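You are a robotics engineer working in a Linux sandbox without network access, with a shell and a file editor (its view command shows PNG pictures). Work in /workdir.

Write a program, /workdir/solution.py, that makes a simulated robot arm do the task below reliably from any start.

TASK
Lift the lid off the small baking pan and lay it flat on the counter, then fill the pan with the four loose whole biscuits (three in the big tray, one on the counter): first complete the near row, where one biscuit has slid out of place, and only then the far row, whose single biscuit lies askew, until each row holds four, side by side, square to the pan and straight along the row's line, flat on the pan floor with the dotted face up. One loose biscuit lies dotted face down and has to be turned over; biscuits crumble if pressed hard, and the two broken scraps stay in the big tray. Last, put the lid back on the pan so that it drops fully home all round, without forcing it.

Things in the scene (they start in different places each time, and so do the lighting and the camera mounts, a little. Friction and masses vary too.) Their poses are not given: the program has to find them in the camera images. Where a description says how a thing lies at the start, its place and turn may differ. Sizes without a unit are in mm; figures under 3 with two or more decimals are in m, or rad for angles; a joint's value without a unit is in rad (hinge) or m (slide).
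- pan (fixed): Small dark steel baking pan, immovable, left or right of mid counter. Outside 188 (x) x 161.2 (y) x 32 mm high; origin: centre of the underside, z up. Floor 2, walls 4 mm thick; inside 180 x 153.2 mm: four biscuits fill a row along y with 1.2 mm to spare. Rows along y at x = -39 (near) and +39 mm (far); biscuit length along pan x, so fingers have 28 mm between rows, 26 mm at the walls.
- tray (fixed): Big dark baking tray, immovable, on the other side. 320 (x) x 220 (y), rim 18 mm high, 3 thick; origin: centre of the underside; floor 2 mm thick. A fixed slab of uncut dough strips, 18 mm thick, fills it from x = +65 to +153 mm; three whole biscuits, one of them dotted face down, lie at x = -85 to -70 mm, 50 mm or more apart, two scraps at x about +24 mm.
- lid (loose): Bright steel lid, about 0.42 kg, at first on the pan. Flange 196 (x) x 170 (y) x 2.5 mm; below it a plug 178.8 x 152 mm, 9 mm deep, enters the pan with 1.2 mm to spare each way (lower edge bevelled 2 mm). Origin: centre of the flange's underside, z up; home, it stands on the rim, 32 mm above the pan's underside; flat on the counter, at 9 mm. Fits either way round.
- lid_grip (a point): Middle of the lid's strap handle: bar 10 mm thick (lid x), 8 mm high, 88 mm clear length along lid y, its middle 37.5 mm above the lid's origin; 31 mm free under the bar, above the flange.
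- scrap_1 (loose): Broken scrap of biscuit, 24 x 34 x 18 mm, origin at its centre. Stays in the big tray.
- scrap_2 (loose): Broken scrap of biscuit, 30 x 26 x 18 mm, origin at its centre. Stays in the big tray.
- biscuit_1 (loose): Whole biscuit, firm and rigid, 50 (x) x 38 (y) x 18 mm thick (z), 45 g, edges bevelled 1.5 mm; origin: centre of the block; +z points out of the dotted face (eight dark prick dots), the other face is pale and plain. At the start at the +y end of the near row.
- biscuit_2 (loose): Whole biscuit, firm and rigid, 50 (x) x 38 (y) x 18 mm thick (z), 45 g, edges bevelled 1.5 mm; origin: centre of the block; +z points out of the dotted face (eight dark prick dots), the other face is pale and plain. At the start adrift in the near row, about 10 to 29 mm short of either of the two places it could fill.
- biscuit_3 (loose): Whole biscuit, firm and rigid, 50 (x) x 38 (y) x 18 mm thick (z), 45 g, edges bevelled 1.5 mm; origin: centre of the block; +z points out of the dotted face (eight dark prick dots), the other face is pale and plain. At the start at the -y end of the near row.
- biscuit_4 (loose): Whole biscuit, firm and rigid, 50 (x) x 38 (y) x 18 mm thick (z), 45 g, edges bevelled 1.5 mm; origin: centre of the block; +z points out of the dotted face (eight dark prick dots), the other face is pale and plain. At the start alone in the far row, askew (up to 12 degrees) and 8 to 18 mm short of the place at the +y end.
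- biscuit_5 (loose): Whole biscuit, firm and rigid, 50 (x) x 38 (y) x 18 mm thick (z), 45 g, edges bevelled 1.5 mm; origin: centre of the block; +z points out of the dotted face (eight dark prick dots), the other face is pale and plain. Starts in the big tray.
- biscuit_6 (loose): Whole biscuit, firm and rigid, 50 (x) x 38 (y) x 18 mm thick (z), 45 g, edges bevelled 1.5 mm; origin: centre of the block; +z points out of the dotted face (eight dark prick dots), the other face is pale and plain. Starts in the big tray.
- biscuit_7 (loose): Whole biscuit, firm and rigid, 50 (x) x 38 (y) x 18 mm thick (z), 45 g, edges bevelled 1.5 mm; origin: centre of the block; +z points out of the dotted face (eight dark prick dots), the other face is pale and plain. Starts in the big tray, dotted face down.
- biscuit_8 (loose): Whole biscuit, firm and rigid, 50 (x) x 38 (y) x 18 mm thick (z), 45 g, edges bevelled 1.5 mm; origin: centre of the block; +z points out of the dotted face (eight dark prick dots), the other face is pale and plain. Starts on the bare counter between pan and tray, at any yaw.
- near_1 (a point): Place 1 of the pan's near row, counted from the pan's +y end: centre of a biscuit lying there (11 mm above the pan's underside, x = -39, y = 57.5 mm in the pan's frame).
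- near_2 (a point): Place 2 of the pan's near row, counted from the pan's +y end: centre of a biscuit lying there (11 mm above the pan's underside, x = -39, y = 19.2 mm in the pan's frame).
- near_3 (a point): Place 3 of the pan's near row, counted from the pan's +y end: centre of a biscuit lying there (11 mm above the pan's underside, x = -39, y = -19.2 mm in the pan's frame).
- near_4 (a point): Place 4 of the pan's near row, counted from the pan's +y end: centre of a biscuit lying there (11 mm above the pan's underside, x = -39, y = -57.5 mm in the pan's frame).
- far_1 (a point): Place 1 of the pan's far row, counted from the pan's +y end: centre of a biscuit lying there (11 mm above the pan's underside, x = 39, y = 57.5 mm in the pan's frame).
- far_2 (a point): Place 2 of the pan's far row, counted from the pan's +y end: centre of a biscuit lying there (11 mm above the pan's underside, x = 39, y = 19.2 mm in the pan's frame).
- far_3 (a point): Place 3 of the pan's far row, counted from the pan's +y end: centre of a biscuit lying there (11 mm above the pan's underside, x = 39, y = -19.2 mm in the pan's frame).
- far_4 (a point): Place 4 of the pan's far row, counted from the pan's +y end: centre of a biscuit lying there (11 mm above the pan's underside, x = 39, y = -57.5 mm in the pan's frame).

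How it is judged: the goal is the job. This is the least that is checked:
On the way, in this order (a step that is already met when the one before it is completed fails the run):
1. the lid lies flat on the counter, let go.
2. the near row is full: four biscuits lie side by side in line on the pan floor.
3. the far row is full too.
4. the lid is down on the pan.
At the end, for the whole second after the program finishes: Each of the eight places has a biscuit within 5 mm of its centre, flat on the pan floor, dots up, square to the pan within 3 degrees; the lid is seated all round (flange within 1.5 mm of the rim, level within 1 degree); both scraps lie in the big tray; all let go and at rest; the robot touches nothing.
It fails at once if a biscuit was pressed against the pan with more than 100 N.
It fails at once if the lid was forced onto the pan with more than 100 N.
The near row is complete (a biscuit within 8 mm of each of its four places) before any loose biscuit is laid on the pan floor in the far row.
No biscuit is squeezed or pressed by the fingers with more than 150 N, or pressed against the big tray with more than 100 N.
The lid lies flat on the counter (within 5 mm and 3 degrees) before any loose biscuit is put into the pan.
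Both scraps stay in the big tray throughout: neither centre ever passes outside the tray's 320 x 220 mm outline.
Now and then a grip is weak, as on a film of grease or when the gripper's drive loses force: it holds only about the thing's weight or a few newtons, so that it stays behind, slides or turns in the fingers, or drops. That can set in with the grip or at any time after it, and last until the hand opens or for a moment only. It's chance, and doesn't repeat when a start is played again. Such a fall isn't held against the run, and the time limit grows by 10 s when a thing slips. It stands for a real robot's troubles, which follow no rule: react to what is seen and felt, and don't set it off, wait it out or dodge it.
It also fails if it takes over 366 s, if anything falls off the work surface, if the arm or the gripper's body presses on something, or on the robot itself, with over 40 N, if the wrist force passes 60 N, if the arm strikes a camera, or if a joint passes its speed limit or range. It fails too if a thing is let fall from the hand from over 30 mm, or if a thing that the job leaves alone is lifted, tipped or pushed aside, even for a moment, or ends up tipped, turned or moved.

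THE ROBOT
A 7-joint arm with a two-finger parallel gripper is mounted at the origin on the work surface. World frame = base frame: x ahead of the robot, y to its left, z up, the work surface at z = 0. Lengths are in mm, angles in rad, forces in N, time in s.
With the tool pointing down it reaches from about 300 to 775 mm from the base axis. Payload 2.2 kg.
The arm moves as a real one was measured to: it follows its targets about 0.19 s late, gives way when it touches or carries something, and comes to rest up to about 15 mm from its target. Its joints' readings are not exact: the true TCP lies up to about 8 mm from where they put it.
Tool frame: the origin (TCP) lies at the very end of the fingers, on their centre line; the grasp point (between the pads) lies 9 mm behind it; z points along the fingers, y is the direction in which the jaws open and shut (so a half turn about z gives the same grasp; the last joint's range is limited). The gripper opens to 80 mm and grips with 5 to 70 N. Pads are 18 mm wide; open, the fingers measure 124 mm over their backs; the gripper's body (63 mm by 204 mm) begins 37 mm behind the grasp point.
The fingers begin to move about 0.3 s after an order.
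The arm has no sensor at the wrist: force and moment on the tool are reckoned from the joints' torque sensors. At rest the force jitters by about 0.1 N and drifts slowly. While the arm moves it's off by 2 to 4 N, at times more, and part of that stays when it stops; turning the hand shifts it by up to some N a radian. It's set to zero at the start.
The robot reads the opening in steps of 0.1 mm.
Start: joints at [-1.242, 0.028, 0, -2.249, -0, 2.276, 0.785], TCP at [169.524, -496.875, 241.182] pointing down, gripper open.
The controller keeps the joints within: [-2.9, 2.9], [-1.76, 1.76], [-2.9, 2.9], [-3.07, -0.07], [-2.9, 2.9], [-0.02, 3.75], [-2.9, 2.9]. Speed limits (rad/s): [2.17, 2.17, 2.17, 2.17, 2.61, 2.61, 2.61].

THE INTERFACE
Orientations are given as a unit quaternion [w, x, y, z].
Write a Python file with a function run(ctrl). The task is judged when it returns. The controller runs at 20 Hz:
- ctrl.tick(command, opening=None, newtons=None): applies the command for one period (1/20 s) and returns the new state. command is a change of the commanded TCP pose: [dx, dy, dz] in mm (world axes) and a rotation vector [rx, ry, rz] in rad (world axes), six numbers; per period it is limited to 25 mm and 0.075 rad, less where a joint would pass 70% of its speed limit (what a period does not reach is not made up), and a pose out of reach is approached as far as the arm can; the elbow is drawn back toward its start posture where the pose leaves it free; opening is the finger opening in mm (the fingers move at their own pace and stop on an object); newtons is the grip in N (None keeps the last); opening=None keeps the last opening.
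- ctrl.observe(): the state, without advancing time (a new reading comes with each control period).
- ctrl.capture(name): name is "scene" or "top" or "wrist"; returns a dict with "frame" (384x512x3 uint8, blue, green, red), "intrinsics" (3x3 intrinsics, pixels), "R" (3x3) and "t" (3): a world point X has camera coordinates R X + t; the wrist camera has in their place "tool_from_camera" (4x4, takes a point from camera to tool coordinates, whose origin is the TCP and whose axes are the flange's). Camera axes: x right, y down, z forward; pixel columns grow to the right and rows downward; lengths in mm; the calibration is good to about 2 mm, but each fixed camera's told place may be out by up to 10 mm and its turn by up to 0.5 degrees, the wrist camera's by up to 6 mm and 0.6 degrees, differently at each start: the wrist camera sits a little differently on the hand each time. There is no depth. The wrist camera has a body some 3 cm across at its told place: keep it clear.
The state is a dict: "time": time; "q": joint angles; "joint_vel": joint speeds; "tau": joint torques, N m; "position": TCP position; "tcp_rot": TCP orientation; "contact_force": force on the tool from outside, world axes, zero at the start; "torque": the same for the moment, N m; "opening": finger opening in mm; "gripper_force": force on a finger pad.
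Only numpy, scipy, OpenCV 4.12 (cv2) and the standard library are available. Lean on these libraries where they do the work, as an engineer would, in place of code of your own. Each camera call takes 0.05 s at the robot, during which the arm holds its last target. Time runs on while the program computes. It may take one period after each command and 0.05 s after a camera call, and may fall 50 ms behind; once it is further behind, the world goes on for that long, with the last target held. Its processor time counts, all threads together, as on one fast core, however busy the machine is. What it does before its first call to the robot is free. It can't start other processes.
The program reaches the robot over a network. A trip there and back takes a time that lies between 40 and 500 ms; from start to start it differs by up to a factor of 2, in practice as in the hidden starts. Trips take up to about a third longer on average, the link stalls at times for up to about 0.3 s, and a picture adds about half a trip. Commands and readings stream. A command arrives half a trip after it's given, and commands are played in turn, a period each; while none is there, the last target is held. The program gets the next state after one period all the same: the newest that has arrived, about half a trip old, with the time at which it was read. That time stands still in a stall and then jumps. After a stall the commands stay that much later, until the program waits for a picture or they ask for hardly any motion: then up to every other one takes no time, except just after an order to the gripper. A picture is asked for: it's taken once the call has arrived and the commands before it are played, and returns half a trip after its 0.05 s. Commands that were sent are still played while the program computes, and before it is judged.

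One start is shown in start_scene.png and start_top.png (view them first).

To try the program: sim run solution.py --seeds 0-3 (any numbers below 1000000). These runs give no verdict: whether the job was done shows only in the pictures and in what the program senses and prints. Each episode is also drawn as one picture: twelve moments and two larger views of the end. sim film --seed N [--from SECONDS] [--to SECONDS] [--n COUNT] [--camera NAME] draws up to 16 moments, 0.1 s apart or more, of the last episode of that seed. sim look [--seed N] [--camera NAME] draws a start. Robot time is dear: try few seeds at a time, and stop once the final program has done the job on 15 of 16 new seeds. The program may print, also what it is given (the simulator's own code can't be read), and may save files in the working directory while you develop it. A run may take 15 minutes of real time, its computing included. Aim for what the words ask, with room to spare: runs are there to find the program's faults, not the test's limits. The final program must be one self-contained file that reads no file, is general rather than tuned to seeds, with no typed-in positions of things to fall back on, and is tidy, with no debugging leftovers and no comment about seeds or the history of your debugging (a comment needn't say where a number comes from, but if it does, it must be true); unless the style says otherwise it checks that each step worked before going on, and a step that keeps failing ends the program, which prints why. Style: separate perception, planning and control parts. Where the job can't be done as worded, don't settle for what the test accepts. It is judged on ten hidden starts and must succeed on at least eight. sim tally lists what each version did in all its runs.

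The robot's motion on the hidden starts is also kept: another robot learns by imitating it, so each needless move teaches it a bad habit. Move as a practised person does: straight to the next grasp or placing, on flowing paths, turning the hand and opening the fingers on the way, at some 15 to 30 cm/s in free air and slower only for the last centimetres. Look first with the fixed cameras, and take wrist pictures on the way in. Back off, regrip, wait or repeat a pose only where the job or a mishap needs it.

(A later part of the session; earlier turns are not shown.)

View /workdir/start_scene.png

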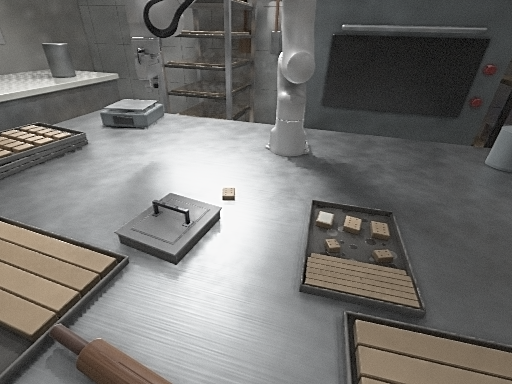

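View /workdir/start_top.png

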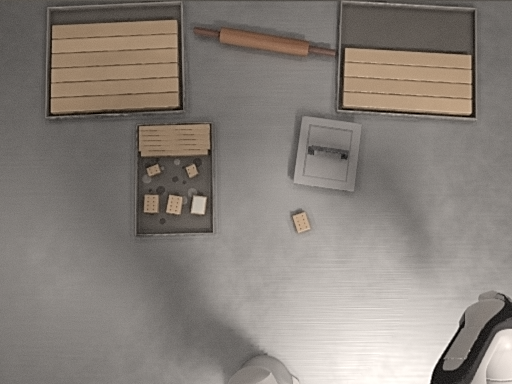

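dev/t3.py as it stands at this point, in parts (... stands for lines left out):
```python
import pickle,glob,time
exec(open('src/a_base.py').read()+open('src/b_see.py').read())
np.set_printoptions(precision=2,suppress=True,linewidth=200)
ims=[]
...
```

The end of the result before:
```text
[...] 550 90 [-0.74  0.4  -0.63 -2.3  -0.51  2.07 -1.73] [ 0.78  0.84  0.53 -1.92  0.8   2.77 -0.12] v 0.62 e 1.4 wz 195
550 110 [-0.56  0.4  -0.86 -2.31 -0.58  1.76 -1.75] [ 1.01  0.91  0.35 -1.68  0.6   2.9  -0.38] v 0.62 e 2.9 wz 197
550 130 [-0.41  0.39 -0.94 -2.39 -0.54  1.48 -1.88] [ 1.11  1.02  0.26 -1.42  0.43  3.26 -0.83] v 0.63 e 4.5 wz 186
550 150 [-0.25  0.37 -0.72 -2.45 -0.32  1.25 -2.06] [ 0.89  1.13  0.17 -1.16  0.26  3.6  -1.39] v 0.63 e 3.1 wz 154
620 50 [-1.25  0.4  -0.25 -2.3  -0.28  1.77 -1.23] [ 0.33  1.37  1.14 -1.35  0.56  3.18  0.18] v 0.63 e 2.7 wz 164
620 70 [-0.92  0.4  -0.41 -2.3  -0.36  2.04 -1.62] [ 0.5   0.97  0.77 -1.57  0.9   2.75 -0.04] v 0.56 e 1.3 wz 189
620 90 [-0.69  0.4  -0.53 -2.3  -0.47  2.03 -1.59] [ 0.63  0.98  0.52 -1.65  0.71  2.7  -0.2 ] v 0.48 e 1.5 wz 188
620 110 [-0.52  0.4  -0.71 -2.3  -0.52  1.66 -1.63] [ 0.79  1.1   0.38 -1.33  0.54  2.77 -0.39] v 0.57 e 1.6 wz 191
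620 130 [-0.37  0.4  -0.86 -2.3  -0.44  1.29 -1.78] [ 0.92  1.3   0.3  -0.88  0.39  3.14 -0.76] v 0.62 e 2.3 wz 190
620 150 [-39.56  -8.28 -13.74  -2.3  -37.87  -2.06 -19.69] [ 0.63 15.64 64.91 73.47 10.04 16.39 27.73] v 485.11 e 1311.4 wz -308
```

```bash
cd /workdir; python3 - <<'E'
s=open('src/a_base.py').read()
s=s.replace("PALE_FACE = (22.0, 16.0) ","PALE_FACE = (22.5, 16.5) ").replace("binary_fill_holes, ","")
s=s.replace("GROOVE_OUTSIDE, GROOVE_INSIDE = (75.0, 62.0), (71.0, 58.0)","GROOVE_OUTSIDE, GROOVE_INSIDE, GROOVE_Z = (75.0, 62.0), (71.0, 58.0), 2.9")
s=s.replace("0.44, 4.1","0.44, 3.9")
s=s.replace('''def wrap(''','''def flattened(frame):
    """The level frame at the same place and yaw."""
    return level(*frame[:3, 3], yaw_of(frame))


def facing(frame, yaw):
    """The frame or its half turn about z, whichever points closer to this yaw."""
    return frame if np.cos(yaw_of(frame) - yaw) >= 0 else frame @ level(0, 0, 0, np.pi)


def apart(first, second):
    """Horizontal distance between two frames."""
    return np.linalg.norm(first[:2, 3] - second[:2, 3])


def wrap(''')
open('src/a_base.py','w').write(s)

s=open('src/b_see.py').read()
s=s.replace("ring(GROOVE_OUTSIDE, LID_TOP, 1), ring(GROOVE_INSIDE, LID_TOP, -1)","ring(GROOVE_OUTSIDE, GROOVE_Z, 1), ring(GROOVE_INSIDE, GROOVE_Z, -1)")
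a=s.index('def fit_lid'); b=s.index('def search_tray')
s=s[:a]+'''def fit_lid(view, guess):
    """The lid's pose in a wrist picture from a guess good to some mm, and how well it fits."""
    return fit_pose(view, view.gray, LID_EDGES, guess, [6, 6, 8, 4 * DEG, 4 * DEG, 3 * DEG], (12, 9, 6, 3, 2))


def find_lid(view, guess, within, turn):
    """The lid in a wrist picture, up to within mm and turn rad from a guess; None if not seen.

    Leaning and other heights are tried only if the guess's own plane gives no good fit.
    """
    planes = [np.zeros(6)] + [(0, 0, z, 0, 0, 0) for z in (-14, 14)]
    planes += [(0, 0, 0, 11 * DEG * np.cos(k), 11 * DEG * np.sin(k), 0) for k in np.arange(8) * np.pi / 4]
    best, best_share = None, 0.5
    for plane in planes:
        rough, _ = search_lid(view, nudged(guess, plane), (within, within), np.arange(-turn, turn + 0.01, 3 * DEG))
        lid, share = fit_lid(view, rough)
        if share > best_share:
            best, best_share = lid, share
        if best_share > 0.7:
            break
    return best


def fit_pan(view, guess):
    """The pan's pose from the inner edge of its rim, from a guess good to a mm or two; None if not seen."""
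    spread = [1.0, 1.0, 0.5, 0.02 * DEG, 0.02 * DEG, 0.5 * DEG]
    pan, share = fit_pose(view, view.gray, ring(PAN_INSIDE, PAN_RIM, 0, 3), guess, spread, (4, 3, 2))
    return flattened(pan) if share > 0.55 else None


'''+s[b:]
s+='''def leaning_biscuits(view, dots, plane):
    """Biscuits whose dotted faces lean up to about 45 degrees from a plane, or lie well above it."""
    planes = [plane @ level(0, 0, 17)]
    planes += [plane @ pose((0, 0, 6), 25 * DEG * np.array([np.cos(k), np.sin(k), 0])) for k in np.arange(8) * np.pi / 4]
    found = []
    for trial in planes:
        found += [biscuit for biscuit in dotted_biscuits(view, dots, trial, 20 * DEG)
                  if all(np.linalg.norm(biscuit[:3, 3] - other[:3, 3]) > 15 for other in found)]
    return found


def dots_off(view, dots, biscuits):
    """The dots that do not belong to these biscuits."""
    if not biscuits or not len(dots):
        return dots
    own = view.project(np.vstack([apply(biscuit, DOTS) for biscuit in biscuits]))
    return dots[cKDTree(own).query(dots)[0] > 3]


def dots_show(view, biscuit):
    return view.shows(view.project(apply(biscuit, DOTS))).all()


def laid_level(view, biscuit, z=None):
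    """The biscuit taken as level and, if z is given, slid along the line of sight to that height."""
    face, eye = apply(biscuit, DOTS.mean(axis=0)), view.camera[:3, 3]
    if z is not None:
        face = eye + (face - eye) * (z + DOTS[0, 2] - eye[2]) / (face[2] - eye[2])
    return level(*face[:2], face[2] - DOTS[0, 2], yaw_of(biscuit))


def held_biscuit(view, dots, expected):
    """The biscuit between the fingers, which may have slid or turned there; None if its dots do not show."""
    between = np.abs(view.cast(dots, view.tool @ level(0, 0, -14))[:, 1]) < 24
    for turn in (0, -15, 15, -32, 32, -50, 50):
        plane = nudged(expected, (0, 0, 0, turn * DEG, 0, 0)) @ level(0, 0, DOTS[0, 2])
        for biscuit in dotted_biscuits(view, dots[between], plane, 8 * DEG):
            x, y, z = (inverse(view.tool) @ biscuit)[:3, 3]
            if abs(y) < 2.5 and np.hypot(x, z - GRASP_POINT[2]) < 24:
                return facing(biscuit, yaw_of(expected))
    return None


def pale_biscuit(view, guess, within, step=1.5):
    """A biscuit lying dots down near a guess, by its pale face in a rim of dough; None if there is none."""
    plane, half = flattened(guess) @ level(0, 0, BISCUIT[2] / 2), (within, within)
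    flat = view.rectify(np.clip(view.warmth / 0.08, 0, 1).astype(np.float32), plane, (within + 33, within + 33), step)
    yaws, margin, scores = np.arange(-90, 90, 5) * DEG, int(33 / step), []
    for yaw in yaws:
        inner, face, whole = (paint([(size, (0, 0), 1)], 33, step, yaw) for size in ((20, 14), PALE_FACE, BISCUIT / 2))
        scores.append(correlate(flat, (whole - face) / (whole - face).sum() - inner / inner.sum()))
    face, score = peak_pose(np.array(scores)[:, margin:-margin, margin:-margin], yaws, plane, half, step)
    if score < 0.25:
        return None
    blue = view.colour[..., 0]
    signal = np.maximum(blue, 0.72 * np.median(view.rectify(blue, face, (18, 12), 2)))
    face, share = fit_pose(view, signal, ring(PALE_FACE, 0, -1, 2), face, [3, 3, 4, DEG, DEG, 5 * DEG], (5, 3, 2))
    return flattened(face) @ level(0, 0, -BISCUIT[2] / 2) @ FACE_DOWN if share > 0.5 else None


def biscuit_shapes(view, floor, ignore):
    """Biscuits lying or standing on a floor, by their outlines alone, leaving out the masked ones."""
    directions = np.array([np.cos(np.arange(24) * np.pi / 12), np.sin(np.arange(24) * np.pi / 12)])
    corners = box(BISCUIT / 2 - 0.4)
    stances = [level(0, 0, BISCUIT[2] / 2), pose((0, 0, BISCUIT[1] / 2), (-np.pi / 2, 0, 0)),
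               level(0, 0, BISCUIT[0] / 2, np.pi / 2) @ pose(rotvec=(0, np.pi / 2, 0))]
    mask = ((view.warmth > 0.05) & (view.hidden == 0) & (ignore == 0)).astype(np.uint8)
    found = []
    for contour in cv2.findContours(mask, cv2.RETR_EXTERNAL, cv2.CHAIN_APPROX_SIMPLE)[0]:
        hull = cv2.convexHull(contour)[:, 0]
        outline = view.cast(hull, level(0, 0, floor + BISCUIT[2] / 2))[:, :2]
        if not 900 < cv2.contourArea(outline.astype(np.float32)) < 5500:
            continue
        reach = (hull @ directions).max(axis=0)

        def misses(place, stance):
            pixels = view.project(apply(level(*place[:2], floor, place[2]) @ stance, corners))
            return (pixels @ directions).max(axis=0) - reach

        fits = [(least_squares(misses, (*outline.mean(axis=0), yaw), args=(stance,), method="lm", xtol=1e-4), stance)
                for stance in stances for yaw in (0, np.pi / 3, -np.pi / 3)]
        fit, stance = min(fits, key=lambda pair: pair[0].cost)
        if np.std(fit.fun) < 0.06 * np.ptp(hull, axis=0).max():
            found.append(level(*fit.x[:2], floor, wrap(fit.x[2])) @ stance)
    return found


'''
open('src/b_see.py','w').write(s)

s=open('src/d_ctl.py').read()
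a=s.index('def kinematics')
s=s[:a]+'''def kinematics(joints):
    """Tool pose, and the Jacobian in metres and rad."""
    frame, frames = np.eye(4), []
    for link, angle in zip(LINK_POSES, joints):
        frame = frame @ link @ level(0, 0, 0, angle)
        frames.append(frame)
    frames, tool = np.array(frames), frame @ FLANGE_TO_TOOL
    axes = frames[:, :3, 2]
    return tool, np.vstack([np.cross(axes, tool[:3, 3] - frames[:, :3, 3]).T * 1e-3, axes.T])


class ArmModel:
    """Where the arm comes to rest for a command: springs pulling against dry friction in each joint.

    Friction, bias, sag and posture pull were fitted to recorded motions of this arm.
    """
    JOINT_STIFFNESS = np.array([40.0, 30, 50, 25, 35, 25, 10])
    FLANGE_STIFFNESS = np.array([400.0] * 3 + [15.0] * 3)
    FLANGE_BEHIND_TOOL = 0.1122     # m
    FRICTION = np.array([0.70, 1.07, 0.91, 0.70, 0.82, 0.73, 0.34])
    BIAS = np.array([0.18, -0.085, -0.01, 0.16, -0.035, 0.14, 0.03])
    SAG = 2.3
    POSTURE_PULL = np.array([0, 0.029, 0.033, 0.029, 0.032, 0.029, 0])

    def __init__(self, joints):
        self.joints, self.commanded = np.array(joints, float), START_JOINTS.copy()
        self.command = kinematics(self.commanded)[0]
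        self.pose = self.goal = kinematics(self.joints)[0]
        self.local_bias = np.zeros(7)

    def springs(self, tool, jacobian, load):
        """Joint stiffness matrix and the steady torque beside it."""
        flange = jacobian.copy()
        flange[:3] -= self.FLANGE_BEHIND_TOOL * np.cross(jacobian[3:].T, tool[:3, 2]).T
        stiffness = np.diag(self.JOINT_STIFFNESS) + flange.T * self.FLANGE_STIFFNESS @ flange
        return stiffness, self.BIAS + self.local_bias - (self.SAG + load) * jacobian[2]

    def step_to(self, goal, load):
        """The change of command that brings the model to the goal; the model takes that step."""
        reached, jacobian = kinematics(self.commanded)
        pseudo = np.linalg.pinv(jacobian)
        drift = (np.eye(7) - pseudo @ jacobian) @ (self.POSTURE_PULL * (START_JOINTS - self.commanded))
        drift += pseudo @ (twist(self.command, reached) * SI)
        stiffness, steady = self.springs(reached, jacobian, load)
        root = np.linalg.cholesky(np.linalg.inv(stiffness)).T
        motion = kinematics(self.joints)[1]
        wanted, change = twist(goal, self.pose) * SI, twist(goal, self.goal) * SI
        for _ in range(5):
            excess = max(1, np.linalg.norm(change[:3]) / 0.022, np.linalg.norm(change[3:]) / 0.068,
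                         np.max(np.abs(pseudo @ change + drift) / (0.62 * PERIOD * JOINT_SPEED)))
            sent = change / excess
            commanded = self.commanded + drift + pseudo @ sent
            torque = stiffness @ (commanded - self.joints) + steady
            friction = lsq_linear(root, root @ torque, (-self.FRICTION, self.FRICTION), method="bvls").x
            moved = root.T @ root @ (torque - friction)
            change = sent + 0.8 * (wanted - motion @ moved)
        self.local_bias *= np.exp(-np.linalg.norm(moved) / 0.4)
        self.joints, self.commanded, self.goal = self.joints + moved, commanded, goal
        self.command, self.pose = displaced(self.command, sent / SI), kinematics(self.joints)[0]
        return sent / SI

    def rest_at(self, joints, load):
        """Take over the joints of the arm at rest in free air."""
        tool, jacobian = kinematics(joints)
        swivel = np.linalg.svd(jacobian)[2][-1]
        self.commanded = self.commanded + swivel * (swivel @ (joints - self.joints))
        reached, at_command = kinematics(self.commanded)
        self.commanded += np.linalg.pinv(at_command) @ (twist(self.command, reached) * SI)
        self.joints, self.pose, self.goal = np.array(joints, float), tool, tool
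        stiffness, steady = self.springs(tool, jacobian, load)
        torque = stiffness @ (self.commanded - self.joints) + steady
        self.local_bias -= torque - np.clip(torque, -self.FRICTION, self.FRICTION)


class Dropped(Exception):
    """The fingers have lost what they held; carries the waypoint at which that was felt."""


class Blocked(Exception):
    """The hand has run into something."""


class Arm:
    """Moves the hand along waypoints (see hand_pose) and works the gripper."""
    FORCE_LIMIT = 28.0

    def __init__(self, ctrl):
        self.ctrl, self.state = ctrl, ctrl.observe()
        self.model = ArmModel(self.state["q"])
        self.point = waypoint(self.measured())
        self.error = np.zeros(6)                        # measured pose less the model's
        self.trail = deque([np.zeros(6)] * 24, 24)      # the model's latest steps, newest first
        self.readings = deque([self.state], 30)         # distinct states, newest last
        self.load, self.held_width = 0.0, None

    def measured(self):
        turn = Rotation.from_quat(self.state["tcp_rot"], scalar_first=True)
        return pose(self.state["position"], turn.as_rotvec())

    def earlier(self, seconds):
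        """The newest reading that is at least this much older than the current one."""
        old = [state for state in self.readings if state["time"] <= self.state["time"] - seconds]
        return old[-1] if old else self.readings[0]

    def tick(self, point, learn=False, **grip):
        self.point, before = point, self.model.pose
        command = self.model.step_to(displaced(hand_pose(point), -self.error), self.load)
        self.state = self.ctrl.tick(command, **grip)
        self.trail.appendleft(twist(self.model.pose, before))
        if self.state["time"] > self.readings[-1]["time"]:
            self.readings.append(self.state)
            if learn:
                self.learn_error()

    def learn_error(self):
        """Compare the reading, whose age is not known, with the nearest point of the model's recent path."""
        scale = np.array([1, 1, 1, 100, 100, 100])
        steps = np.array(self.trail)
        if np.linalg.norm(steps[:14] * scale, axis=1).max() > 2.5:
            self.error *= 0.9
            return
        ago = np.arange(4, 16, 0.1)
        behind = np.array([np.interp(ago, np.arange(len(steps)), axis) for axis in np.cumsum(steps, axis=0).T]).T
        misses = twist(self.measured(), self.model.pose) + behind - self.error
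        miss = misses[np.argmin(np.linalg.norm(misses * scale, axis=1))]
        self.error = np.clip(self.error + 0.15 * miss, -4 / scale, 4 / scale)

    def follow(self, *legs, free_legs=np.inf, opening=None, opening_leg=0, until=None):
        """Run through legs (waypoint, speed) without a stop; True if cut short by until.

        Only the first free_legs are sure to touch nothing. The opening is ordered as its leg begins.
        """
        points, leg_of = timed_path(self.point, legs)
        unloaded = np.array(self.state["contact_force"])
        for point, leg in zip(points, leg_of):
            step = point - self.point
            for _ in range(3):
                self.tick(point, leg < free_legs, opening=opening if leg >= opening_leg else None)
                if np.linalg.norm(self.model.pose[:3, 3] - self.model.goal[:3, 3]) < 4:
                    break
            self.check_hold(step)
            if np.linalg.norm(self.state["contact_force"] - unloaded) > self.FORCE_LIMIT:
                self.give_way()
                raise Blocked
            if until and leg == len(legs) - 1 and until():
                return True
        return False

    def check_hold(self, step):
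        if self.held_width and self.state["opening"] < self.held_width - 4:
            where = waypoint(self.measured())
            self.held_width, self.load = None, 0.0
            for share in (0.8, 0.6, 0.4, 0.2):
                self.tick(self.point + share * step)
            raise Dropped(where)

    def give_way(self):
        """Stop pressing: make the place where the hand is the target."""
        self.tick(waypoint(self.measured()))

    def hold(self, seconds, until=None, **grip):
        """Stay put for so long or until the condition holds; True if it came to hold."""
        for _ in range(round(seconds / PERIOD)):
            self.tick(self.point, **grip)
            self.check_hold(np.zeros(6))
            if until and until():
                return True
        return False

    def height_above(self, point):
        return waypoint(self.measured())[2] - point[2]

    def touch_down(self, legs, point):
        """Run through legs, then lower what is held until it rests, which is expected at this waypoint."""
        def resting():
            sunk = self.earlier(0.12)["position"][2] - self.state["position"][2]
            pressed = self.state["contact_force"][2] - self.earlier(0.4)["contact_force"][2]
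            return self.height_above(point) < 9 and sunk < 0.5 and pressed > 2.5

        legs = [*legs, (raised(point, 9), NEAR), (raised(point, -12), 20.0)]
        if self.follow(*legs, free_legs=0, until=resting) or self.hold(0.6, until=resting):
            self.point = at_height(self.point, waypoint(self.measured())[2] - 1)

    def grip(self, width, newtons, weight):
        """Close on something of this width; False if that is not what the fingers find."""
        start = self.state["opening"]

        def closed():
            now = self.state["opening"]
            return now < start - 1 and abs(now - self.earlier(0.04)["opening"]) < 0.25

        self.hold(3.0, until=closed, opening=max(width - 9, 0), newtons=newtons)
        if abs(self.state["opening"] - width) > 2.5:
            return False
        self.held_width, self.load = self.state["opening"], weight
        return True

    def release(self, opening):
        """Open the fingers; commands are played in turn, so the next move begins once they have let go."""
        self.held_width, self.load = None, 0.0
        self.hold(0.3, opening=opening)

    def picture(self, free):
        """A wrist picture from the arm at rest, and the tool pose it was taken from."""
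        self.hold(0.15)
        for _ in range(2):
            shot = self.ctrl.capture("wrist")
            self.state = self.ctrl.observe()
            speed = np.linalg.norm(kinematics(self.state["q"])[1][:3] @ self.state["joint_vel"]) * 1e3
            if speed < 4:
                break
        self.readings.append(self.state)
        self.check_hold(np.zeros(6))
        if free:
            self.model.rest_at(self.state["q"], self.load)
            self.point, self.error = waypoint(self.model.pose), np.zeros(6)
            self.trail.extend([np.zeros(6)] * len(self.trail))
        return shot, self.measured()


'''
open('src/d_ctl.py','w').write(s)
E
cat > src/c_plan.py <<'E'
# ======================================================================== planning

FAST, CARRY, NEAR, CLOSE, SLOW = 290.0, 250.0, 130.0, 55.0, 30.0    # mm/s
TURN_SPEED = np.array([1.15, 0.8, 0.8])     # rad/s of yaw, tilt and roll
CRUISE = 68.0                               # height of the grasp point at which hand and biscuit clear everything
TOOL_DOWN = pose(rotvec=(np.pi, 0, 0))

# A biscuit is turned over in two quarter turns of the hand about the line of its pinch.
FIRST_TILT, SECOND_TILT, QUARTER = -30 * DEG, -40 * DEG, 90 * DEG


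# ---------------------------------------------------------------- waypoints and paths

def hand_pose(point):
    """Tool pose for a waypoint: the grasp point's x, y, z, then yaw, tilt (camera up) and roll."""
    return (level(*point[:4]) @ TOOL_DOWN @ pose(rotvec=(0, point[4], 0)) @ pose(rotvec=(point[5], 0, 0))
            @ pose(-GRASP_POINT))


def waypoint(tool):
    yaw, tilt, roll = Rotation.from_matrix((tool @ TOOL_DOWN)[:3, :3]).as_euler("ZYX")
    return np.r_[apply(tool, GRASP_POINT), wrap(yaw - 70 * DEG, 2 * np.pi) + 70 * DEG, -tilt, roll]


def over(frame, x=0.0, y=0.0, z=0.0, tilt=0.0):
    """Waypoint at a point of a frame, jaws along its x axis and camera on its +y side."""
    return waypoint(frame @ hand_pose((x, y, z, np.pi / 2, tilt, 0)))


def handy(frame):
    """The frame or its half turn, whichever keeps the last joint well within its range."""
    return facing(frame, 0.4 * np.arctan2(frame[1, 3], frame[0, 3]) - 15 * DEG)


def at_height(point, z):
    return np.r_[point[:2], z, point[3:]]


def raised(point, z):
    return at_height(point, point[2] + z)


def route(start, goal, height, speed):
    """Three legs: up to the height, across, and down to the goal."""
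    if np.linalg.norm(goal[:2] - start[:2]) < 6:
        height = min(height, max(start[2], goal[2]))
    return [(at_height(start, max(start[2], height)), NEAR), (at_height(goal, max(goal[2], height)), speed),
            (goal, NEAR)]


def timed_path(start, legs):
    """One waypoint per period along the legs, with corners and ends smoothed, and the leg each lies on."""
    corners = np.array([start] + [point for point, _ in legs])
    moves = np.diff(corners, axis=0)
    times = np.maximum(np.linalg.norm(moves[:, :3], axis=1) / [speed for _, speed in legs],
                       np.linalg.norm(moves[:, 3:] / TURN_SPEED, axis=1))
    times = np.r_[0, np.cumsum(times + 1e-6)]
    window = np.hanning(13)[1:-1]
    clock = np.arange(-0.2, times[-1] + 0.25, 0.05)
    points = np.array([np.interp(clock, times, axis) for axis in corners.T]).T
    points = convolve1d(points, window / window.sum(), axis=0, mode="nearest")
    points[-1] = corners[-1]
    return points, np.clip(np.searchsorted(times, clock) - 1, 0, len(legs) - 1)


# ---------------------------------------------------------------- grasps

def dots_up(biscuit):
    return biscuit[2, 2] > 0.6


def dots_down(biscuit):
    return biscuit[2, 2] < -0.6


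def pinch_of(biscuit):
    """Level frame at a biscuit's centre with x along its best pinch, its width there, and its height."""
    axis = 0 if abs(biscuit[2, 0]) < 0.7 else 1
    frame = handy(level(*biscuit[:3, 3], np.arctan2(biscuit[1, axis], biscuit[0, axis])))
    return frame, BISCUIT[axis], np.abs(biscuit[2, :3]) @ BISCUIT


def as_gripped(tool, thing, axis):
    """The thing's pose in the tool frame once the jaws have centred and squared it along this axis."""
    held = inverse(tool) @ thing
    along = held[:3, axis] * np.sign(held[1, axis])
    held[:3, :3] = pose(rotvec=np.cross(along, (0, 1, 0)))[:3, :3] @ held[:3, :3]
    return held


def lowest(tool, held):
    """Height of the lowest corner of the fingertips and the held biscuit."""
    tips = apply(tool, rectangle((8.5, 38)))
    return min(tips[:, 2].min(), apply(tool @ held, box(BISCUIT / 2))[:, 2].min())


# ---------------------------------------------------------------- free places on the counter

@dataclass
class Obstacle:
    frame: np.ndarray
    half: tuple
    height: float


def counter_grid(step):
    x, y = np.meshgrid(np.arange(250, 630, step), np.arange(-520, 521, step))
    return np.c_[x.ravel(), y.ravel()]


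def clear_of(obstacles, centres, yaw, points, margin):
    """For each centre, whether the points set there and turned by yaw stay clear of the obstacles."""
    turned = apply(level(0, 0, 0, yaw), points)
    clear = np.ones(len(centres), bool)
    for obstacle in obstacles:
        low = turned[turned[:, 2] < obstacle.height + 12, :2]
        if len(low):
            clear &= distance_outside(obstacle.frame, obstacle.half, centres[:, None] + low).min(axis=1) > margin
    return clear


def lid_site(pan, tray, obstacles):
    """The nearest free place for the lid that is out of the way between tray and pan."""
    centres = counter_grid(10.0)
    radius = np.linalg.norm(centres, axis=1)
    side = np.sign(pan[1, 3] - tray[1, 3])
    centres = centres[(radius > 410) & (radius < 690) & (side * (centres[:, 1] - pan[1, 3]) > 0)
                      & (centres[:, 0] < pan[0, 3] + 10)]
    outline = np.vstack([ring(LID, 0, 0, 18)[:, :3], rectangle(LID), (0, 0, 0)])
    centres = centres[clear_of(obstacles, centres, yaw_of(pan), outline, 35)]
    if not len(centres):
        raise Failure("no free place on the counter for the lid")
    return level(*centres[np.argmin(np.linalg.norm(centres - pan[:2, 3], axis=1))], pan[2, 3], yaw_of(pan))


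def turning_envelope():
    """Low points of hand, camera and wrist while a biscuit is turned over at the origin."""
    body = [(x, y, z) for x in (-32, 32) for y in np.linspace(-102, 102, 7) for z in (-46, -110)]
    camera = [(75 + x, -15 + y, -94 + z) for x, y, z in box((18, 18, 18))]
    wrist = [(x, y, z) for x in (-50, 50) for y in (-40, 40) for z in (-110, -160)]
    points = np.vstack([apply(hand_pose((0, 0, z, np.pi / 2, tilt, 0)), body + camera + wrist)
                        for tilt, z in ((FIRST_TILT + QUARTER, 25), (SECOND_TILT, 23), (SECOND_TILT + QUARTER, 14))])
    return np.vstack([points[points[:, 2] < 65], box((55, 40, 0))])


def turning_site(start, pan, obstacles):
    """A free place, on the way from start to the pan, where the arm can comfortably turn a biscuit over."""
    grid, envelope, options = counter_grid(20.0), turning_envelope(), []
    radius, bearing = np.linalg.norm(grid, axis=1), np.arctan2(grid[:, 1], grid[:, 0])
    way = np.linalg.norm(grid - start[:2, 3], axis=1) + np.linalg.norm(grid - pan[:2, 3], axis=1)
    for yaw in np.arange(-45, 46, 15) * DEG:
        askew = yaw - bearing
        fit = np.flatnonzero((radius > 400) & (radius < 630) & (askew > -22 * DEG) & (askew < 25 * DEG))
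        fit = fit[clear_of(obstacles, grid[fit], yaw, envelope, 18)]
        cost = way + 100 * abs(wrap(yaw - yaw_of(pan))) + 2 * np.maximum(450 - radius, 0)
        options += [(cost[k], *grid[k], yaw) for k in fit]
    if not options:
        raise Failure("no free place on the counter to turn a biscuit over")
    _, x, y, yaw = min(options)
    return level(x, y, pan[2, 3], yaw)


# ---------------------------------------------------------------- the rows (poses in the pan's frame)

LYING_Z = PAN_FLOOR + BISCUIT[2] / 2


@dataclass
class Step:
    """Bring a biscuit to a place of the pan."""
    place: np.ndarray           # its pose there
    pack: int                   # the way along y in which it is pushed home; 0 where it fills the last gap
    shift: np.ndarray = None    # the biscuit to move there within the row, if any
    stray: np.ndarray = None    # the biscuit to use because it lies in the pan's way, if any


def on_pan_floor(biscuit):
    return abs(biscuit[2, 3] - LYING_Z) < 2.5 and lean_of(biscuit) < 5 * DEG


def row_places(biscuits, row):
    """The biscuits that lie in a row, by the number of the place each is nearest to."""
    lying = [b for b in biscuits if on_pan_floor(b) and abs(b[0, 3] - ROW_X[row]) < 13 and abs(yaw_of(b)) < 25 * DEG]
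    _, places = linear_sum_assignment(np.subtract.outer([b[1, 3] for b in lying], PLACE_Y) ** 2)
    return dict(zip(places, lying))


def is_home(biscuit, row, place, last):
    """Whether a biscuit may stay; while others must still fit in, it has to leave them room."""
    off = np.abs(biscuit[:2, 3] - (ROW_X[row], PLACE_Y[place]))
    return off[0] < 2.2 and off[1] < (3.0 if last else 1.6) and abs(yaw_of(biscuit)) < (2.0 if last else 1.5) * DEG


def next_step(biscuits, row):
    """What the row needs next; None when it is complete and nothing lies astray in the pan."""
    taken = row_places(biscuits, row)
    in_rows = [b for other in ROW_X for b in row_places(biscuits, other).values()]
    strays = sorted((b for b in biscuits if not any(b is other for other in in_rows)), key=lambda b: -b[2, 3])
    wrong = [k for k in (0, 3, 1, 2) if k in taken and not is_home(taken[k], row, k, len(taken) == 4)]
    empty = [k for k in (0, 3, 1, 2) if k not in taken]
    if not wrong and not empty:
        return None
    shifting = bool(wrong) and not (strays and empty)
    k = wrong[0] if shifting else empty[0]
    walls = {-1: PAN_INSIDE[1] + BISCUIT[1] / 2, 4: -PAN_INSIDE[1] - BISCUIT[1] / 2}
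    before, after = (taken[j][1, 3] if j in taken else walls.get(j) for j in (k - 1, k + 1))
    if before is not None and after is not None and before - after < 2 * BISCUIT[1] + 6:
        y, pack = (before + after) / 2, 0
    else:
        pack = 1 if k < 2 else -1
        if (before, after)[k >= 2] is None and (before, after)[k < 2] is not None:
            pack = -pack
        y = PLACE_Y[k]
    return Step(level(ROW_X[row], y, LYING_Z), pack, taken[k] if shifting else None,
                strays[0] if strays and not shifting else None)


E
sed -i 's/import least_squares, lsq_linear/import least_squares, linear_sum_assignment, lsq_linear/' src/a_base.py
cat > src/e_job.py <<'E'
# ======================================================================== the job

BISCUIT_GRIP, LID_GRIP = 22.0, 55.0             # N
OPEN_FOR_LID, OPEN_LOOSE, OPEN_IN_PAN = 36.0, 68.0, 58.0
ATTEMPTS = 5


class Missed(Exception):
    """A grasp or a look did not find what it was after."""


class Job:
    """Runs the steps and keeps what is known of the scene, in the frame of the arm's own readings."""

    def __init__(self, ctrl):
        self.ctrl, self.arm = ctrl, Arm(ctrl)
        self.mount = self.lid = self.pan = self.tray = self.lid_place = None
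        self.loose = []         # biscuits outside the pan
        self.packed = []        # biscuits in the pan, in its frame
        self.held = None        # what the fingers hold, in the tool frame

    def run(self):
        self.look_around()
        self.open_pan()
        for row in ROW_X:
            self.fill(row)
        self.close_pan()

    def report(self, text):
        print(f"{self.arm.state['time']:6.1f} s  {text}")

    # ------------------------------------------------------------ looking

    def look(self, free=True):
        shot, tool = self.arm.picture(free)
        return wrist_view(shot, tool, self.mount, self.arm.state["opening"])

    def travel(self, goal, speed=FAST, opening=None, height=CRUISE):
        legs = route(self.arm.point, goal, self.pan[2, 3] + height, speed)
        self.arm.follow(*legs, opening=opening, opening_leg=1)

    def look_around(self):
        """Find everything roughly from above, then the lid exactly on the way to it."""
        top = fixed_view(self.ctrl.capture("top"))
        self.mount, share = calibrate_mount(self.ctrl.capture("wrist"), self.arm.state["opening"])
        if share < 0.4:
            raise Failure("the wrist camera does not see the fingertips")
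        zone = level(530, 0, 0)     # the middle of what the arm reaches
        rough, score = search_lid(top, zone @ level(0, 0, PAN_RIM), (180, 440), np.arange(-30, 30.1, 4) * DEG)
        tray = search_tray(top, zone, (160, 440))
        if score < 0.6 or tray is None:
            raise Failure("the top camera does not show both the lid and the tray")
        loose = search_loose_biscuits(top, tray, rough)
        if len(loose) < 4:
            raise Failure(f"the top camera shows only {len(loose)} loose biscuits")

        self.arm.follow((over(rough, y=-10, z=115), FAST), opening=OPEN_FOR_LID)
        view = self.look()
        lid = find_lid(view, rough, 40, 6 * DEG)
        if lid is None:
            raise Failure("the wrist camera does not find the lid")
        mount, self.mount = self.mount, levelled_mount(self.mount, view.tool, lid)
        self.lid = flattened(view.tool @ self.mount @ inverse(view.tool @ mount) @ lid)
        self.pan = self.lid @ level(0, 0, -PAN_RIM)
        to_arm = pose(self.lid[:3, 3] - rough[:3, 3])
        self.tray, self.loose = to_arm @ tray, [to_arm @ biscuit for biscuit in loose]
        self.lid_place = lid_site(self.pan, self.tray, self.obstacles(lid=False))

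    def obstacles(self, lid=True):
        things = [Obstacle(self.pan, (97, 84), PAN_RIM), Obstacle(self.tray, (166, 116), 20)]
        things += [Obstacle(flattened(biscuit), (34, 34), 38) for biscuit in self.loose
                   if distance_outside(self.tray, TRAY, biscuit[:2, 3]) > 0]
        return things + lid * [Obstacle(self.lid, LID, 12), Obstacle(self.lid, (12, 58), LID_PLUG + HANDLE_TOP)]

    def over_pan(self, thing):
        return distance_outside(self.pan, PAN_OUTSIDE, thing[:2, 3]) == 0

    def survey(self):
        """Look into the pan from above and note its pose and its biscuits."""
        y = np.clip((inverse(self.pan) @ hand_pose(self.arm.point))[1, 3], -35, 0)
        self.travel(over(self.pan, 0, y, 110), opening=OPEN_IN_PAN, height=50)
        view = self.look()
        pan = fit_pan(view, self.pan)
        if pan is not None:
            self.pan = pan
        dots, plane = find_dots(view), self.pan @ level(0, 0, LYING_Z + DOTS[0, 2])
        seen = dotted_biscuits(view, dots, plane)
        rest = dots_off(view, dots, seen)
        rest = rest[distance_outside(np.eye(4), PAN_OUTSIDE, view.cast(rest, plane)) < 15]
        if len(rest) >= 6:
            seen += leaning_biscuits(view, rest, plane)
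        packed = []
        for biscuit in filter(self.over_pan, seen):
            if on_pan_floor(inverse(self.pan) @ biscuit):
                biscuit = laid_level(view, biscuit, self.pan[2, 3] + LYING_Z)
            packed.append(facing(inverse(self.pan) @ biscuit, 0))
        self.packed = packed + [old for old in self.packed if not dots_show(view, self.pan @ old)
                                and all(apart(old, new) > 20 for new in packed)]

    def recognise(self, view, guess, within):
        """The biscuit nearest a guess, whichever way up it is; None if there is none."""
        dots = find_dots(view)
        plane = level(*guess[:2, 3], self.pan[2, 3] + BISCUIT[2])
        others = [self.pan @ b for b in self.packed] + self.loose

        def nearest(found):
            found = [b for b in found if b is not None and apart(b, guess) < within
                     and all(np.linalg.norm(b[:3, 3] - other[:3, 3]) > 14 for other in others)]
            return min(found, key=lambda b: apart(b, guess), default=None)

        def by_outline():
            ignore = view.outline(apply(self.tray, box((85, 115, 20)) + (80, 0, 0)))
            for other in others:
                ignore |= view.outline(apply(other, box(BISCUIT / 2 + 3)))
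            return biscuit_shapes(view, self.pan[2, 3], ignore)

        for finder in (lambda: dotted_biscuits(view, dots, plane),
                       lambda: [pale_biscuit(view, plane @ level(0, 0, -BISCUIT[2] / 2), min(within, 90))],
                       lambda: leaning_biscuits(view, dots, plane), by_outline):
            biscuit = nearest(finder())
            if biscuit is not None:
                return biscuit
        return None

    def seek(self, point):
        """Find a biscuit that was lost about here and note it as loose."""
        guess = level(*point[:2], self.pan[2, 3], yaw_of(self.pan))
        for height, within in ((125, 90), (210, 220)):
            self.travel(over(guess, y=-25, z=height), opening=MAX_OPENING)
            biscuit = self.recognise(self.look(), guess, within)
            if biscuit is not None:
                self.loose.insert(0, biscuit)
                return
        raise Failure("a biscuit was lost and cannot be found")

    # ------------------------------------------------------------ the lid

    def take_lid(self):
        self.lid = handy(self.lid)
        grasp = over(self.lid, z=HANDLE_Z - 1)
        self.arm.follow((raised(grasp, 18), NEAR), (grasp, CLOSE))
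        if not self.arm.grip(2 * HANDLE[0], LID_GRIP, LID_WEIGHT):
            raise Missed
        self.held = as_gripped(self.arm.measured(), self.lid, 0)

    def lid_route(self, goal):
        """Legs that lift the lid straight out and carry it level, well above the rim, to above the goal."""
        height = self.pan[2, 3] + PAN_RIM + LID_PLUG + HANDLE_Z + 18
        start = self.arm.point
        return [(raised(start, 10), CLOSE), (np.r_[start[:2], max(height, start[2] + 20), start[3], 0, 0], NEAR),
                (at_height(goal, height), CARRY)]

    def find_lid(self, guess, within, turn):
        """Go above where the lid should be and note where it is."""
        guess = handy(flattened(guess))
        for height in (115, 190):
            self.travel(over(guess, y=-10, z=height), opening=OPEN_FOR_LID, height=100)
            lid = find_lid(self.look(), guess, within, turn)
            if lid is not None:
                self.lid = lid
                return
            within, turn = 110, 45 * DEG
        raise Failure("the lid cannot be found")

    def recover_lid(self, mishap):
        """Let go, if need be, and find the lid again after a mishap."""
        self.report(f"lid: {type(mishap).__name__.lower()}, looking for it again")
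        point = mishap.args[0] if mishap.args else self.arm.point
        self.arm.release(OPEN_FOR_LID)
        guess = level(*point[:2], self.pan[2, 3], point[3] - np.pi / 2)
        self.find_lid(guess @ level(0, 0, PAN_RIM if self.over_pan(guess) else LID_PLUG), 60, 15 * DEG)

    def lid_on_counter(self):
        outline = apply(self.lid, ring(LID, 0, 0, 15)[:, :3])
        return (lean_of(self.lid) < 1.8 * DEG and abs(self.lid[2, 3] - self.pan[2, 3] - LID_PLUG) < 6
                and distance_outside(self.pan, PAN_OUTSIDE, outline).min() > 12)

    def open_pan(self):
        for _ in range(ATTEMPTS):
            try:
                self.take_lid()
                down = over(self.lid_place, z=LID_PLUG + HANDLE_Z - 1)
                self.arm.touch_down(self.lid_route(down), down)
                self.lid = flattened(self.arm.measured() @ self.held)
                self.arm.release(OPEN_FOR_LID)
                if not self.lid_on_counter():
                    raise Missed
            except (Dropped, Blocked, Missed) as mishap:
                self.recover_lid(mishap)
            if self.lid_on_counter():
                self.report("the lid lies on the counter")
                self.arm.follow((raised(self.arm.point, 0), NEAR))
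                return
        raise Failure("the lid could not be laid on the counter")

    def lid_is_home(self):
        seat = facing(inverse(self.pan) @ self.lid, 0)
        return np.abs(seat[:3, 3] - (0, 0, PAN_RIM)).max() < 2.2 and lean_of(seat) < 0.8 * DEG

    def seat_lid(self):
        """Carry the lid over the pan and lower it in, aiming by how it hangs in the fingers."""
        seat = self.pan @ level(0, 0, PAN_RIM)
        hover = raised(waypoint(facing(seat, yaw_of(self.lid)) @ inverse(self.held)), LID_PLUG + 11)
        legs = self.lid_route(hover)
        for nudge in ((0, 0), (0, 0), (1.5, 1.5), (-1.5, -1.5), (1.5, -1.5), (-1.5, 1.5)):
            self.arm.follow(*legs, (hover, CLOSE), free_legs=0)
            view = self.look()
            lid = find_lid(view, view.tool @ self.held, 10, 0)
            if lid is None:
                raise Missed
            self.held = inverse(view.tool) @ lid
            home = waypoint(facing(seat, yaw_of(lid)) @ level(*nudge, 0) @ inverse(self.held))
            if self.lower_into_gap(home, LID_PLUG):
                self.arm.release(OPEN_FOR_LID)
                return
            self.report("the lid caught on the rim")
            legs, hover = [], raised(home, LID_PLUG + 11)
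        raise Failure("the lid does not drop into the pan")

    def close_pan(self):
        self.find_lid(self.lid, 15, 3 * DEG)
        for _ in range(ATTEMPTS):
            try:
                self.take_lid()
                self.seat_lid()
                self.arm.follow((raised(self.arm.point, 55), NEAR))
                lid = find_lid(self.look(), self.pan @ level(0, 0, PAN_RIM), 10, 0)
                if lid is None:
                    raise Missed
                self.lid = lid
            except (Dropped, Blocked, Missed) as mishap:
                self.recover_lid(mishap)
            if self.lid_is_home():
                self.report("the lid is home")
                return
        raise Failure("the lid could not be seated")

    # ------------------------------------------------------------ biscuits outside the pan

    def pinch(self, biscuit, grasp):
        """Bring the open fingers down to a grasp and close them on the biscuit."""
        above = raised(grasp, np.clip(self.arm.point[2] - grasp[2], 0, 26))
        self.arm.follow((above, NEAR), (grasp, CLOSE))
        _, width, _ = pinch_of(biscuit)
        if not self.arm.grip(width, BISCUIT_GRIP, BISCUIT_WEIGHT):
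            raise Missed
        self.held = as_gripped(self.arm.measured(), biscuit, 0 if width == BISCUIT[0] else 1)
        self.held[1, 3] = 0

    def top_grasp(self, biscuit):
        """Grasp from straight above; in the pan it keeps the fingers' backs off the wall."""
        frame, _, height = pinch_of(biscuit)
        x = (inverse(self.pan) @ biscuit)[0, 3]
        inward = -np.sign(x) * np.clip(abs(x) - ROW_X["far"] + 0.5, 0, 2.5) * self.over_pan(biscuit)
        return over(frame, x=inward, z=height / 2 - 5)

    def set_down(self, site, tilt):
        """Put the held biscuit on the counter with the hand at this tilt; returns its pose there."""
        down = over(site, tilt=tilt)
        down = raised(down, site[2, 3] - lowest(hand_pose(down), self.held))
        near = np.linalg.norm(down[:2] - self.arm.point[:2]) < 25
        height = max(down[2], self.arm.point[2]) + 7 if near else site[2, 3] + CRUISE + 8
        legs = [(at_height(self.arm.point, height), CLOSE if near else NEAR), (at_height(down, height), CARRY)]
        self.arm.touch_down(legs, down)
        biscuit = self.arm.measured() @ self.held
        self.arm.release(OPEN_LOOSE)
        return biscuit

    def stand_up(self, biscuit):
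        """First quarter turn: from dots down to standing on a long edge at a free place."""
        frame, _, _ = pinch_of(biscuit)
        site = turning_site(biscuit, self.pan, self.obstacles())
        self.pinch(biscuit, over(frame, y=7, z=6, tilt=FIRST_TILT))
        return self.set_down(site, FIRST_TILT + QUARTER)

    def lay_flat(self, biscuit):
        """Second quarter turn: swing the open hand over the standing biscuit and lay it down."""
        frame, _, height = pinch_of(biscuit)
        self.arm.follow((over(frame, y=6, z=height / 2 - 6, tilt=SECOND_TILT), NEAR))
        view = self.look()
        upright = frame @ pose((0, DOTS[0, 2], 0), (-np.pi / 2, 0, 0))
        seen = [b for b in dotted_biscuits(view, find_dots(view), upright) if apart(b, biscuit) < 15]
        if seen:
            biscuit = seen[0]
            frame, _, height = pinch_of(biscuit)
        self.pinch(biscuit, over(frame, y=6, z=height / 2 - 14, tilt=SECOND_TILT))
        return self.set_down(frame @ level(0, 0, -height / 2), SECOND_TILT + QUARTER)

    def set_aside(self, biscuit):
        """Put the held biscuit, now at this pose, down squarely at a free place and note it as loose."""
        site = turning_site(biscuit, self.pan, self.obstacles())
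        up = inverse(self.arm.measured())[:3, :3] @ biscuit[:3, 2]
        tilt = wrap(np.arctan2(up[0], -up[2]), QUARTER)
        self.loose.insert(0, self.set_down(site, np.clip(tilt, SECOND_TILT, 45 * DEG)))

    def approach(self, guess):
        """Go towards a loose biscuit and take a picture on the way in; returns the biscuit as seen."""
        frame, _, _ = pinch_of(guess)
        tilt = FIRST_TILT if dots_down(guess) and not self.over_pan(guess) else 0.0
        if np.linalg.norm(self.arm.point[:2] - guess[:2, 3]) < 15 and self.arm.point[2] < guess[2, 3] + 15:
            self.arm.follow((over(frame, z=16, tilt=tilt), CLOSE))
        else:
            self.travel(over(frame, z=55, tilt=tilt), opening=OPEN_IN_PAN if self.over_pan(guess) else OPEN_LOOSE)
        biscuit = self.recognise(self.look(), guess, 28)
        if biscuit is None:
            raise Missed
        return biscuit

    def fetch(self):
        """Take a loose biscuit, dots up, turning it over first if need be."""
        if not self.loose:
            raise Failure("no loose biscuit is left for the row")
        k = min(range(len(self.loose)), key=lambda k: (
            not self.over_pan(self.loose[k]), not dots_up(self.loose[k]), apart(self.loose[k], self.pan)))
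        biscuit = self.loose.pop(k)
        for _ in range(ATTEMPTS):
            biscuit = self.approach(biscuit)
            if dots_up(biscuit):
                self.pinch(biscuit, self.top_grasp(biscuit))
                return
            if dots_down(biscuit) and not self.over_pan(biscuit):
                biscuit = self.lay_flat(self.stand_up(biscuit))
            else:
                self.pinch(biscuit, self.top_grasp(biscuit))
                biscuit = self.set_down(turning_site(biscuit, self.pan, self.obstacles()), 0.0)
                biscuit = biscuit if dots_down(biscuit) else self.lay_flat(biscuit)
        raise Failure("a biscuit could not be turned dots up")

    # ------------------------------------------------------------ biscuits in the pan

    def lower_into_gap(self, home, depth):
        """Lower what is held into a close fit of this depth; False if it catches on the way."""
        mouth = raised(home, depth)
        lined_up = at_height(home, max(self.arm.point[2] - 3, mouth[2] + 4))
        self.arm.follow((lined_up, 20.0), (raised(mouth, 1), 14.0), (raised(home, -1.5), SLOW), free_legs=2)
        return self.arm.hold(1.0, until=lambda: self.arm.height_above(home) < 1.3)

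    def pushing_home(self, home, pack):
        """Legs that end a move just short of a place and push the biscuit snug along the row."""
        along = np.r_[pack * self.pan[:3, 1], 0, 0, 0]
        return [(raised(home, 1.5) - 3 * along, CLOSE), (raised(home, 0.3) + 2 * along, 16.0)]

    def shift(self, step):
        """Slide a biscuit that lies in its row to its place."""
        biscuit = self.pan @ step.shift
        self.pinch(biscuit, self.top_grasp(biscuit))
        self.packed = [b for b in self.packed if b is not step.shift]
        home = waypoint(facing(self.pan @ step.place, yaw_of(biscuit)) @ inverse(self.held))
        self.arm.follow((raised(self.arm.point, 1.5), SLOW), *self.pushing_home(home, step.pack), free_legs=0)
        self.arm.release(OPEN_IN_PAN)

    def put_in(self, step):
        """Carry the held biscuit to its place, aiming by a picture from just above it."""
        along = np.r_[step.pack * self.pan[:3, 1], 0, 0, 0]
        self.held = inverse(hand_pose(self.arm.point)) @ facing(hand_pose(self.arm.point) @ self.held,
                                                                self.arm.point[3] - np.pi / 2)
        home = waypoint(self.pan @ step.place @ inverse(self.held))
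        self.travel(raised(home, PAN_RIM + 2) - 4 * along, CARRY)
        for nudge in (0, 0, 0.9, -0.9):
            view = self.look()
            dots = find_dots(view)
            biscuit = held_biscuit(view, dots, view.tool @ self.held)
            if biscuit is not None:
                biscuit = laid_level(view, biscuit) if lean_of(biscuit) < 3 * DEG else biscuit
                self.held = inverse(view.tool) @ biscuit
            if biscuit is None or lean_of(biscuit) > 15 * DEG or np.abs(self.held[0, 3]) > 12:
                self.report("the biscuit has turned in the fingers, setting it down")
                self.set_aside(view.tool @ self.held)
                return False
            place = self.pan_by_biscuits(view, dots) @ step.place @ level(0, nudge, 0)
            home = waypoint(place @ inverse(self.held))
            home = raised(home, self.pan[2, 3] + PAN_FLOOR - lowest(hand_pose(home), self.held))
            if step.pack:
                lined_up = at_height(home, self.arm.point[2] - 4) - 4 * along
                self.arm.follow((lined_up, CLOSE), *self.pushing_home(home, step.pack), free_legs=1)
                break
            if self.lower_into_gap(home, BISCUIT[2]):
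                break
            self.report("the biscuit caught on its neighbours")
            self.arm.follow((raised(home, PAN_RIM), CLOSE), free_legs=0)
        else:
            raise Failure("a biscuit does not go into the gap in its row")
        self.arm.release(OPEN_IN_PAN)
        return True

    def pan_by_biscuits(self, view, dots):
        """The pan's pose in a close picture, by the biscuits known to lie in it."""
        z = self.pan[2, 3] + LYING_Z
        seen = [laid_level(view, b, z) for b in dotted_biscuits(view, dots, self.pan @ level(0, 0, LYING_Z + DOTS[0, 2]))
                if abs(b[2, 3] - z) < 2.5]
        shifts = [b[:3, 3] - (self.pan @ old)[:3, 3] for b in seen for old in self.packed if apart(b, self.pan @ old) < 3]
        return pose(np.median(shifts, axis=0)) @ self.pan if shifts else self.pan

    def fill(self, row):
        if not self.packed:
            self.survey()
        mishaps = 0
        for _ in range(14):
            step = next_step(self.packed, row)
            if step is None:
                self.report(f"the {row} row is full")
                return
            expected = len(self.packed)
            try:
                if step.shift is not None:
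                    self.shift(step)
                else:
                    if step.stray is not None:
                        self.packed = [b for b in self.packed if b is not step.stray]
                        self.pinch(self.pan @ step.stray, self.top_grasp(self.pan @ step.stray))
                    else:
                        self.fetch()
                    if not self.put_in(step):
                        continue
                self.survey()
            except (Dropped, Blocked, Missed) as mishap:
                mishaps += 1
                if mishaps > ATTEMPTS:
                    break
                self.recover_biscuit(mishap)
        raise Failure(f"the {row} row could not be completed")

    def recover_biscuit(self, mishap):
        """Let go, if need be, and find the biscuit again after a mishap."""
        self.report(f"biscuit: {type(mishap).__name__.lower()}, looking for it again")
        point = mishap.args[0] if mishap.args else self.arm.point
        near_pan = distance_outside(self.pan, PAN_OUTSIDE, point[:2]) < 15
        self.arm.release(OPEN_IN_PAN if near_pan else OPEN_LOOSE)
        if near_pan:
            self.survey()
        if len(self.packed) + len(self.loose) < 8:
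            self.seek(point)


def run(ctrl):
    job = Job(ctrl)
    try:
        job.run()
    except Failure as failure:
        job.report(f"stopped: {failure}")
    except Blocked:
        job.report("stopped: the hand ran into something")
    job.arm.hold(0.3)
E
cat > dev/full.py <<'E'

_run=run
def show(T): return np.round(np.r_[T[:3,3],Rotation.from_matrix(T[:3,:3]).as_euler('ZYX',degrees=True)],2)
def _wrap(cls,name,after=None):
    f=getattr(cls,name)
    def g(self,*a,**k):
        _R.notes.append((len(_R.log),name)); r=f(self,*a,**k)
        if after: after(self,r,a)
        return r
    setattr(cls,name,g)
def _sv(s,r,a): print('   %.1f pan'%s.arm.state['time'],show(s.pan)[:4],' '.join('(%.1f %.1f %.1f %.1f)'%tuple(show(b)[:4]) for b in sorted(s.packed,key=lambda b:(b[0,3]>0,-b[1,3]))))
def run(ctrl):
    global _R
    np.set_printoptions(precision=2,suppress=True,linewidth=200)
    _R=r=Rec(ctrl); oi=Arm.__init__
    def init(self,c): oi(self,c); r.arm=self
    Arm.__init__=init
    _wrap(Job,'survey',_sv)
    _wrap(Job,'lower_into_gap',lambda s,r,a:print('   gap',r,(waypoint(s.arm.measured())-a[0])*[1,1,1,57,57,57],'held',show(s.held)))
    _wrap(Job,'lid_is_home',lambda s,r,a:print('   seat',show(inverse(s.pan)@s.lid)))
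    _wrap(Job,'set_down',lambda s,r,a:print('   down',show(r)))
    _wrap(Job,'approach',lambda s,r,a:print('   seen',show(r),'guess off',(r-a[0])[:3,3]))
    for n in 'take_lid seat_lid pinch stand_up lay_flat shift put_in seek recover_lid recover_biscuit set_aside'.split(): _wrap(Job,n)
    try: _run(r)
    finally: r.save('f')
E
cat > dev/mk.sh <<'E'
cat src/a_base.py src/b_see.py src/c_plan.py src/d_ctl.py src/e_job.py > solution.py
cat solution.py dev/rec.py dev/full.py > dev/_full.py
E
sed -i "s/'d_ctl.py')/'d_ctl.py','e_job.py')/" dev/lib.py
sh dev/mk.sh; sim run dev/_full.py --seeds 0
```

```text
seed 0: ran (107.55 s, 0.68 s of it while the program computed)
  peaks (forces smoothed over 0.04 s; joint_speed as a share of its limit): {'wrist_N': 7.4, 'joint_speed': 0.61}
  printed:
      10.6 s  the lid lies on the counter
       13.5 pan [ 521.13 -321.24    3.96    7.43] (-38.7 57.3 11.0 0.4) (-38.3 -9.2 11.0 -1.5) (37.8 40.0 11.0 4.0)
       18.7 pan [ 520.23 -320.94    3.8     7.42] (-38.6 57.2 11.0 0.1) (-39.4 -19.8 11.0 -0.1) (-38.5 -58.0 11.0 -0.2) (37.9 40.0 11.0 3.9)
       seen [542.43 -45.    12.57 134.1    0.68  -1.15] guess off [ 1.32  2.46 -0.12]
       gap True [-0.33  0.19  0.96 -0.04  0.02  0.02] held [  -1.16   -0.05   -4.13   90.15   -0.   -178.9 ]
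       31.3 pan [ 520.43 -320.91    3.78    7.46] (-38.6 57.3 11.0 0.2) (-39.0 18.7 11.0 -0.4) (-39.4 -19.8 11.0 -0.1) (-38.5 -57.9 11.0 0.1) (37.9 40.0 11.0 3.9)
      31.3 s  the near row is full
       37.4 pan [ 521.01 -321.37    3.94    7.47] (-38.6 57.5 11.0 0.2) (-39.0 18.8 11.0 -0.2) (-39.4 -19.7 11.0 -0.2) (-38.6 -57.8 11.0 -0.1) (38.9 57.5 11.0 0.1)
       seen [ 465.21   99.43   14.19 -165.89    0.57   -0.73] guess off [ 2.48  2.92 -0.5 ]
       49.9 pan [ 520.7  -321.49    4.1     7.43] (-38.5 57.3 11.0 -0.1) (-39.0 18.7 11.0 -0.2) (-39.4 -19.9 11.0 -0.0) (-38.6 -58.0 11.0 -0.0) (38.9 57.3 11.0 0.0) (38.9 -57.9 11.0 -0.3)
       seen [481.53 171.16  14.6    1.57  -0.45   0.85] guess off [ 1.27  3.58 -0.09]
       62.9 pan [ 520.96 -321.33    3.88    7.45] (-38.6 57.3 11.0 0.2) (-39.0 18.7 11.0 -0.3) (-39.4 -19.8 11.0 -0.1) (-38.6 -57.9 11.0 -0.3) (39.0 57.5 11.0 -0.2) (38.5 19.2 11.0 -0.2) (38.9 -57.8 11.0 0.0)
       seen [484.86 234.36  12.67  -4.76   0.   180.  ] guess off [ 2.78  1.62 -2.02]
       down [510.02 -93.13  15.61   0.25  -0.27 -90.25]
       down [514.79 -83.23   8.94  -0.6   -0.09   0.23]
       seen [518.53 -79.42  12.76  -1.65  -0.59   0.69] guess off [3.74 3.81 3.82]
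       gap True [ 0.3   0.17  0.95 -0.01 -0.02 -0.02] held [  -0.34   -0.06   -4.55   90.09   -0.17 -179.54]
       95.1 pan [ 520.81 -321.38    4.02    7.43] (-38.6 57.3 11.0 0.0) (-38.9 18.6 11.0 -0.2) (-39.4 -19.9 11.0 0.1) (-38.6 -58.0 11.0 0.0) (39.0 57.4 11.0 -0.1) (38.5 19.1 11.0 -0.1) (39.1 -19.7 11.0 -0.1) (38.9 -57.9 11.0 -0.1)
      95.1 s  the far row is full
       gap True [ 0.23  0.6   1.09 -0.    0.   -0.05] held [  -2.07    0.11   28.01   90.15    0.19 -179.8 ]
       seat [ 0.06  0.25 32.1  -0.07  0.01  0.09]
     105.7 s  the lid is home
    saved 719
seed 0 drawn, picture: /workdir/pics/film_18_0.png
1 run
```

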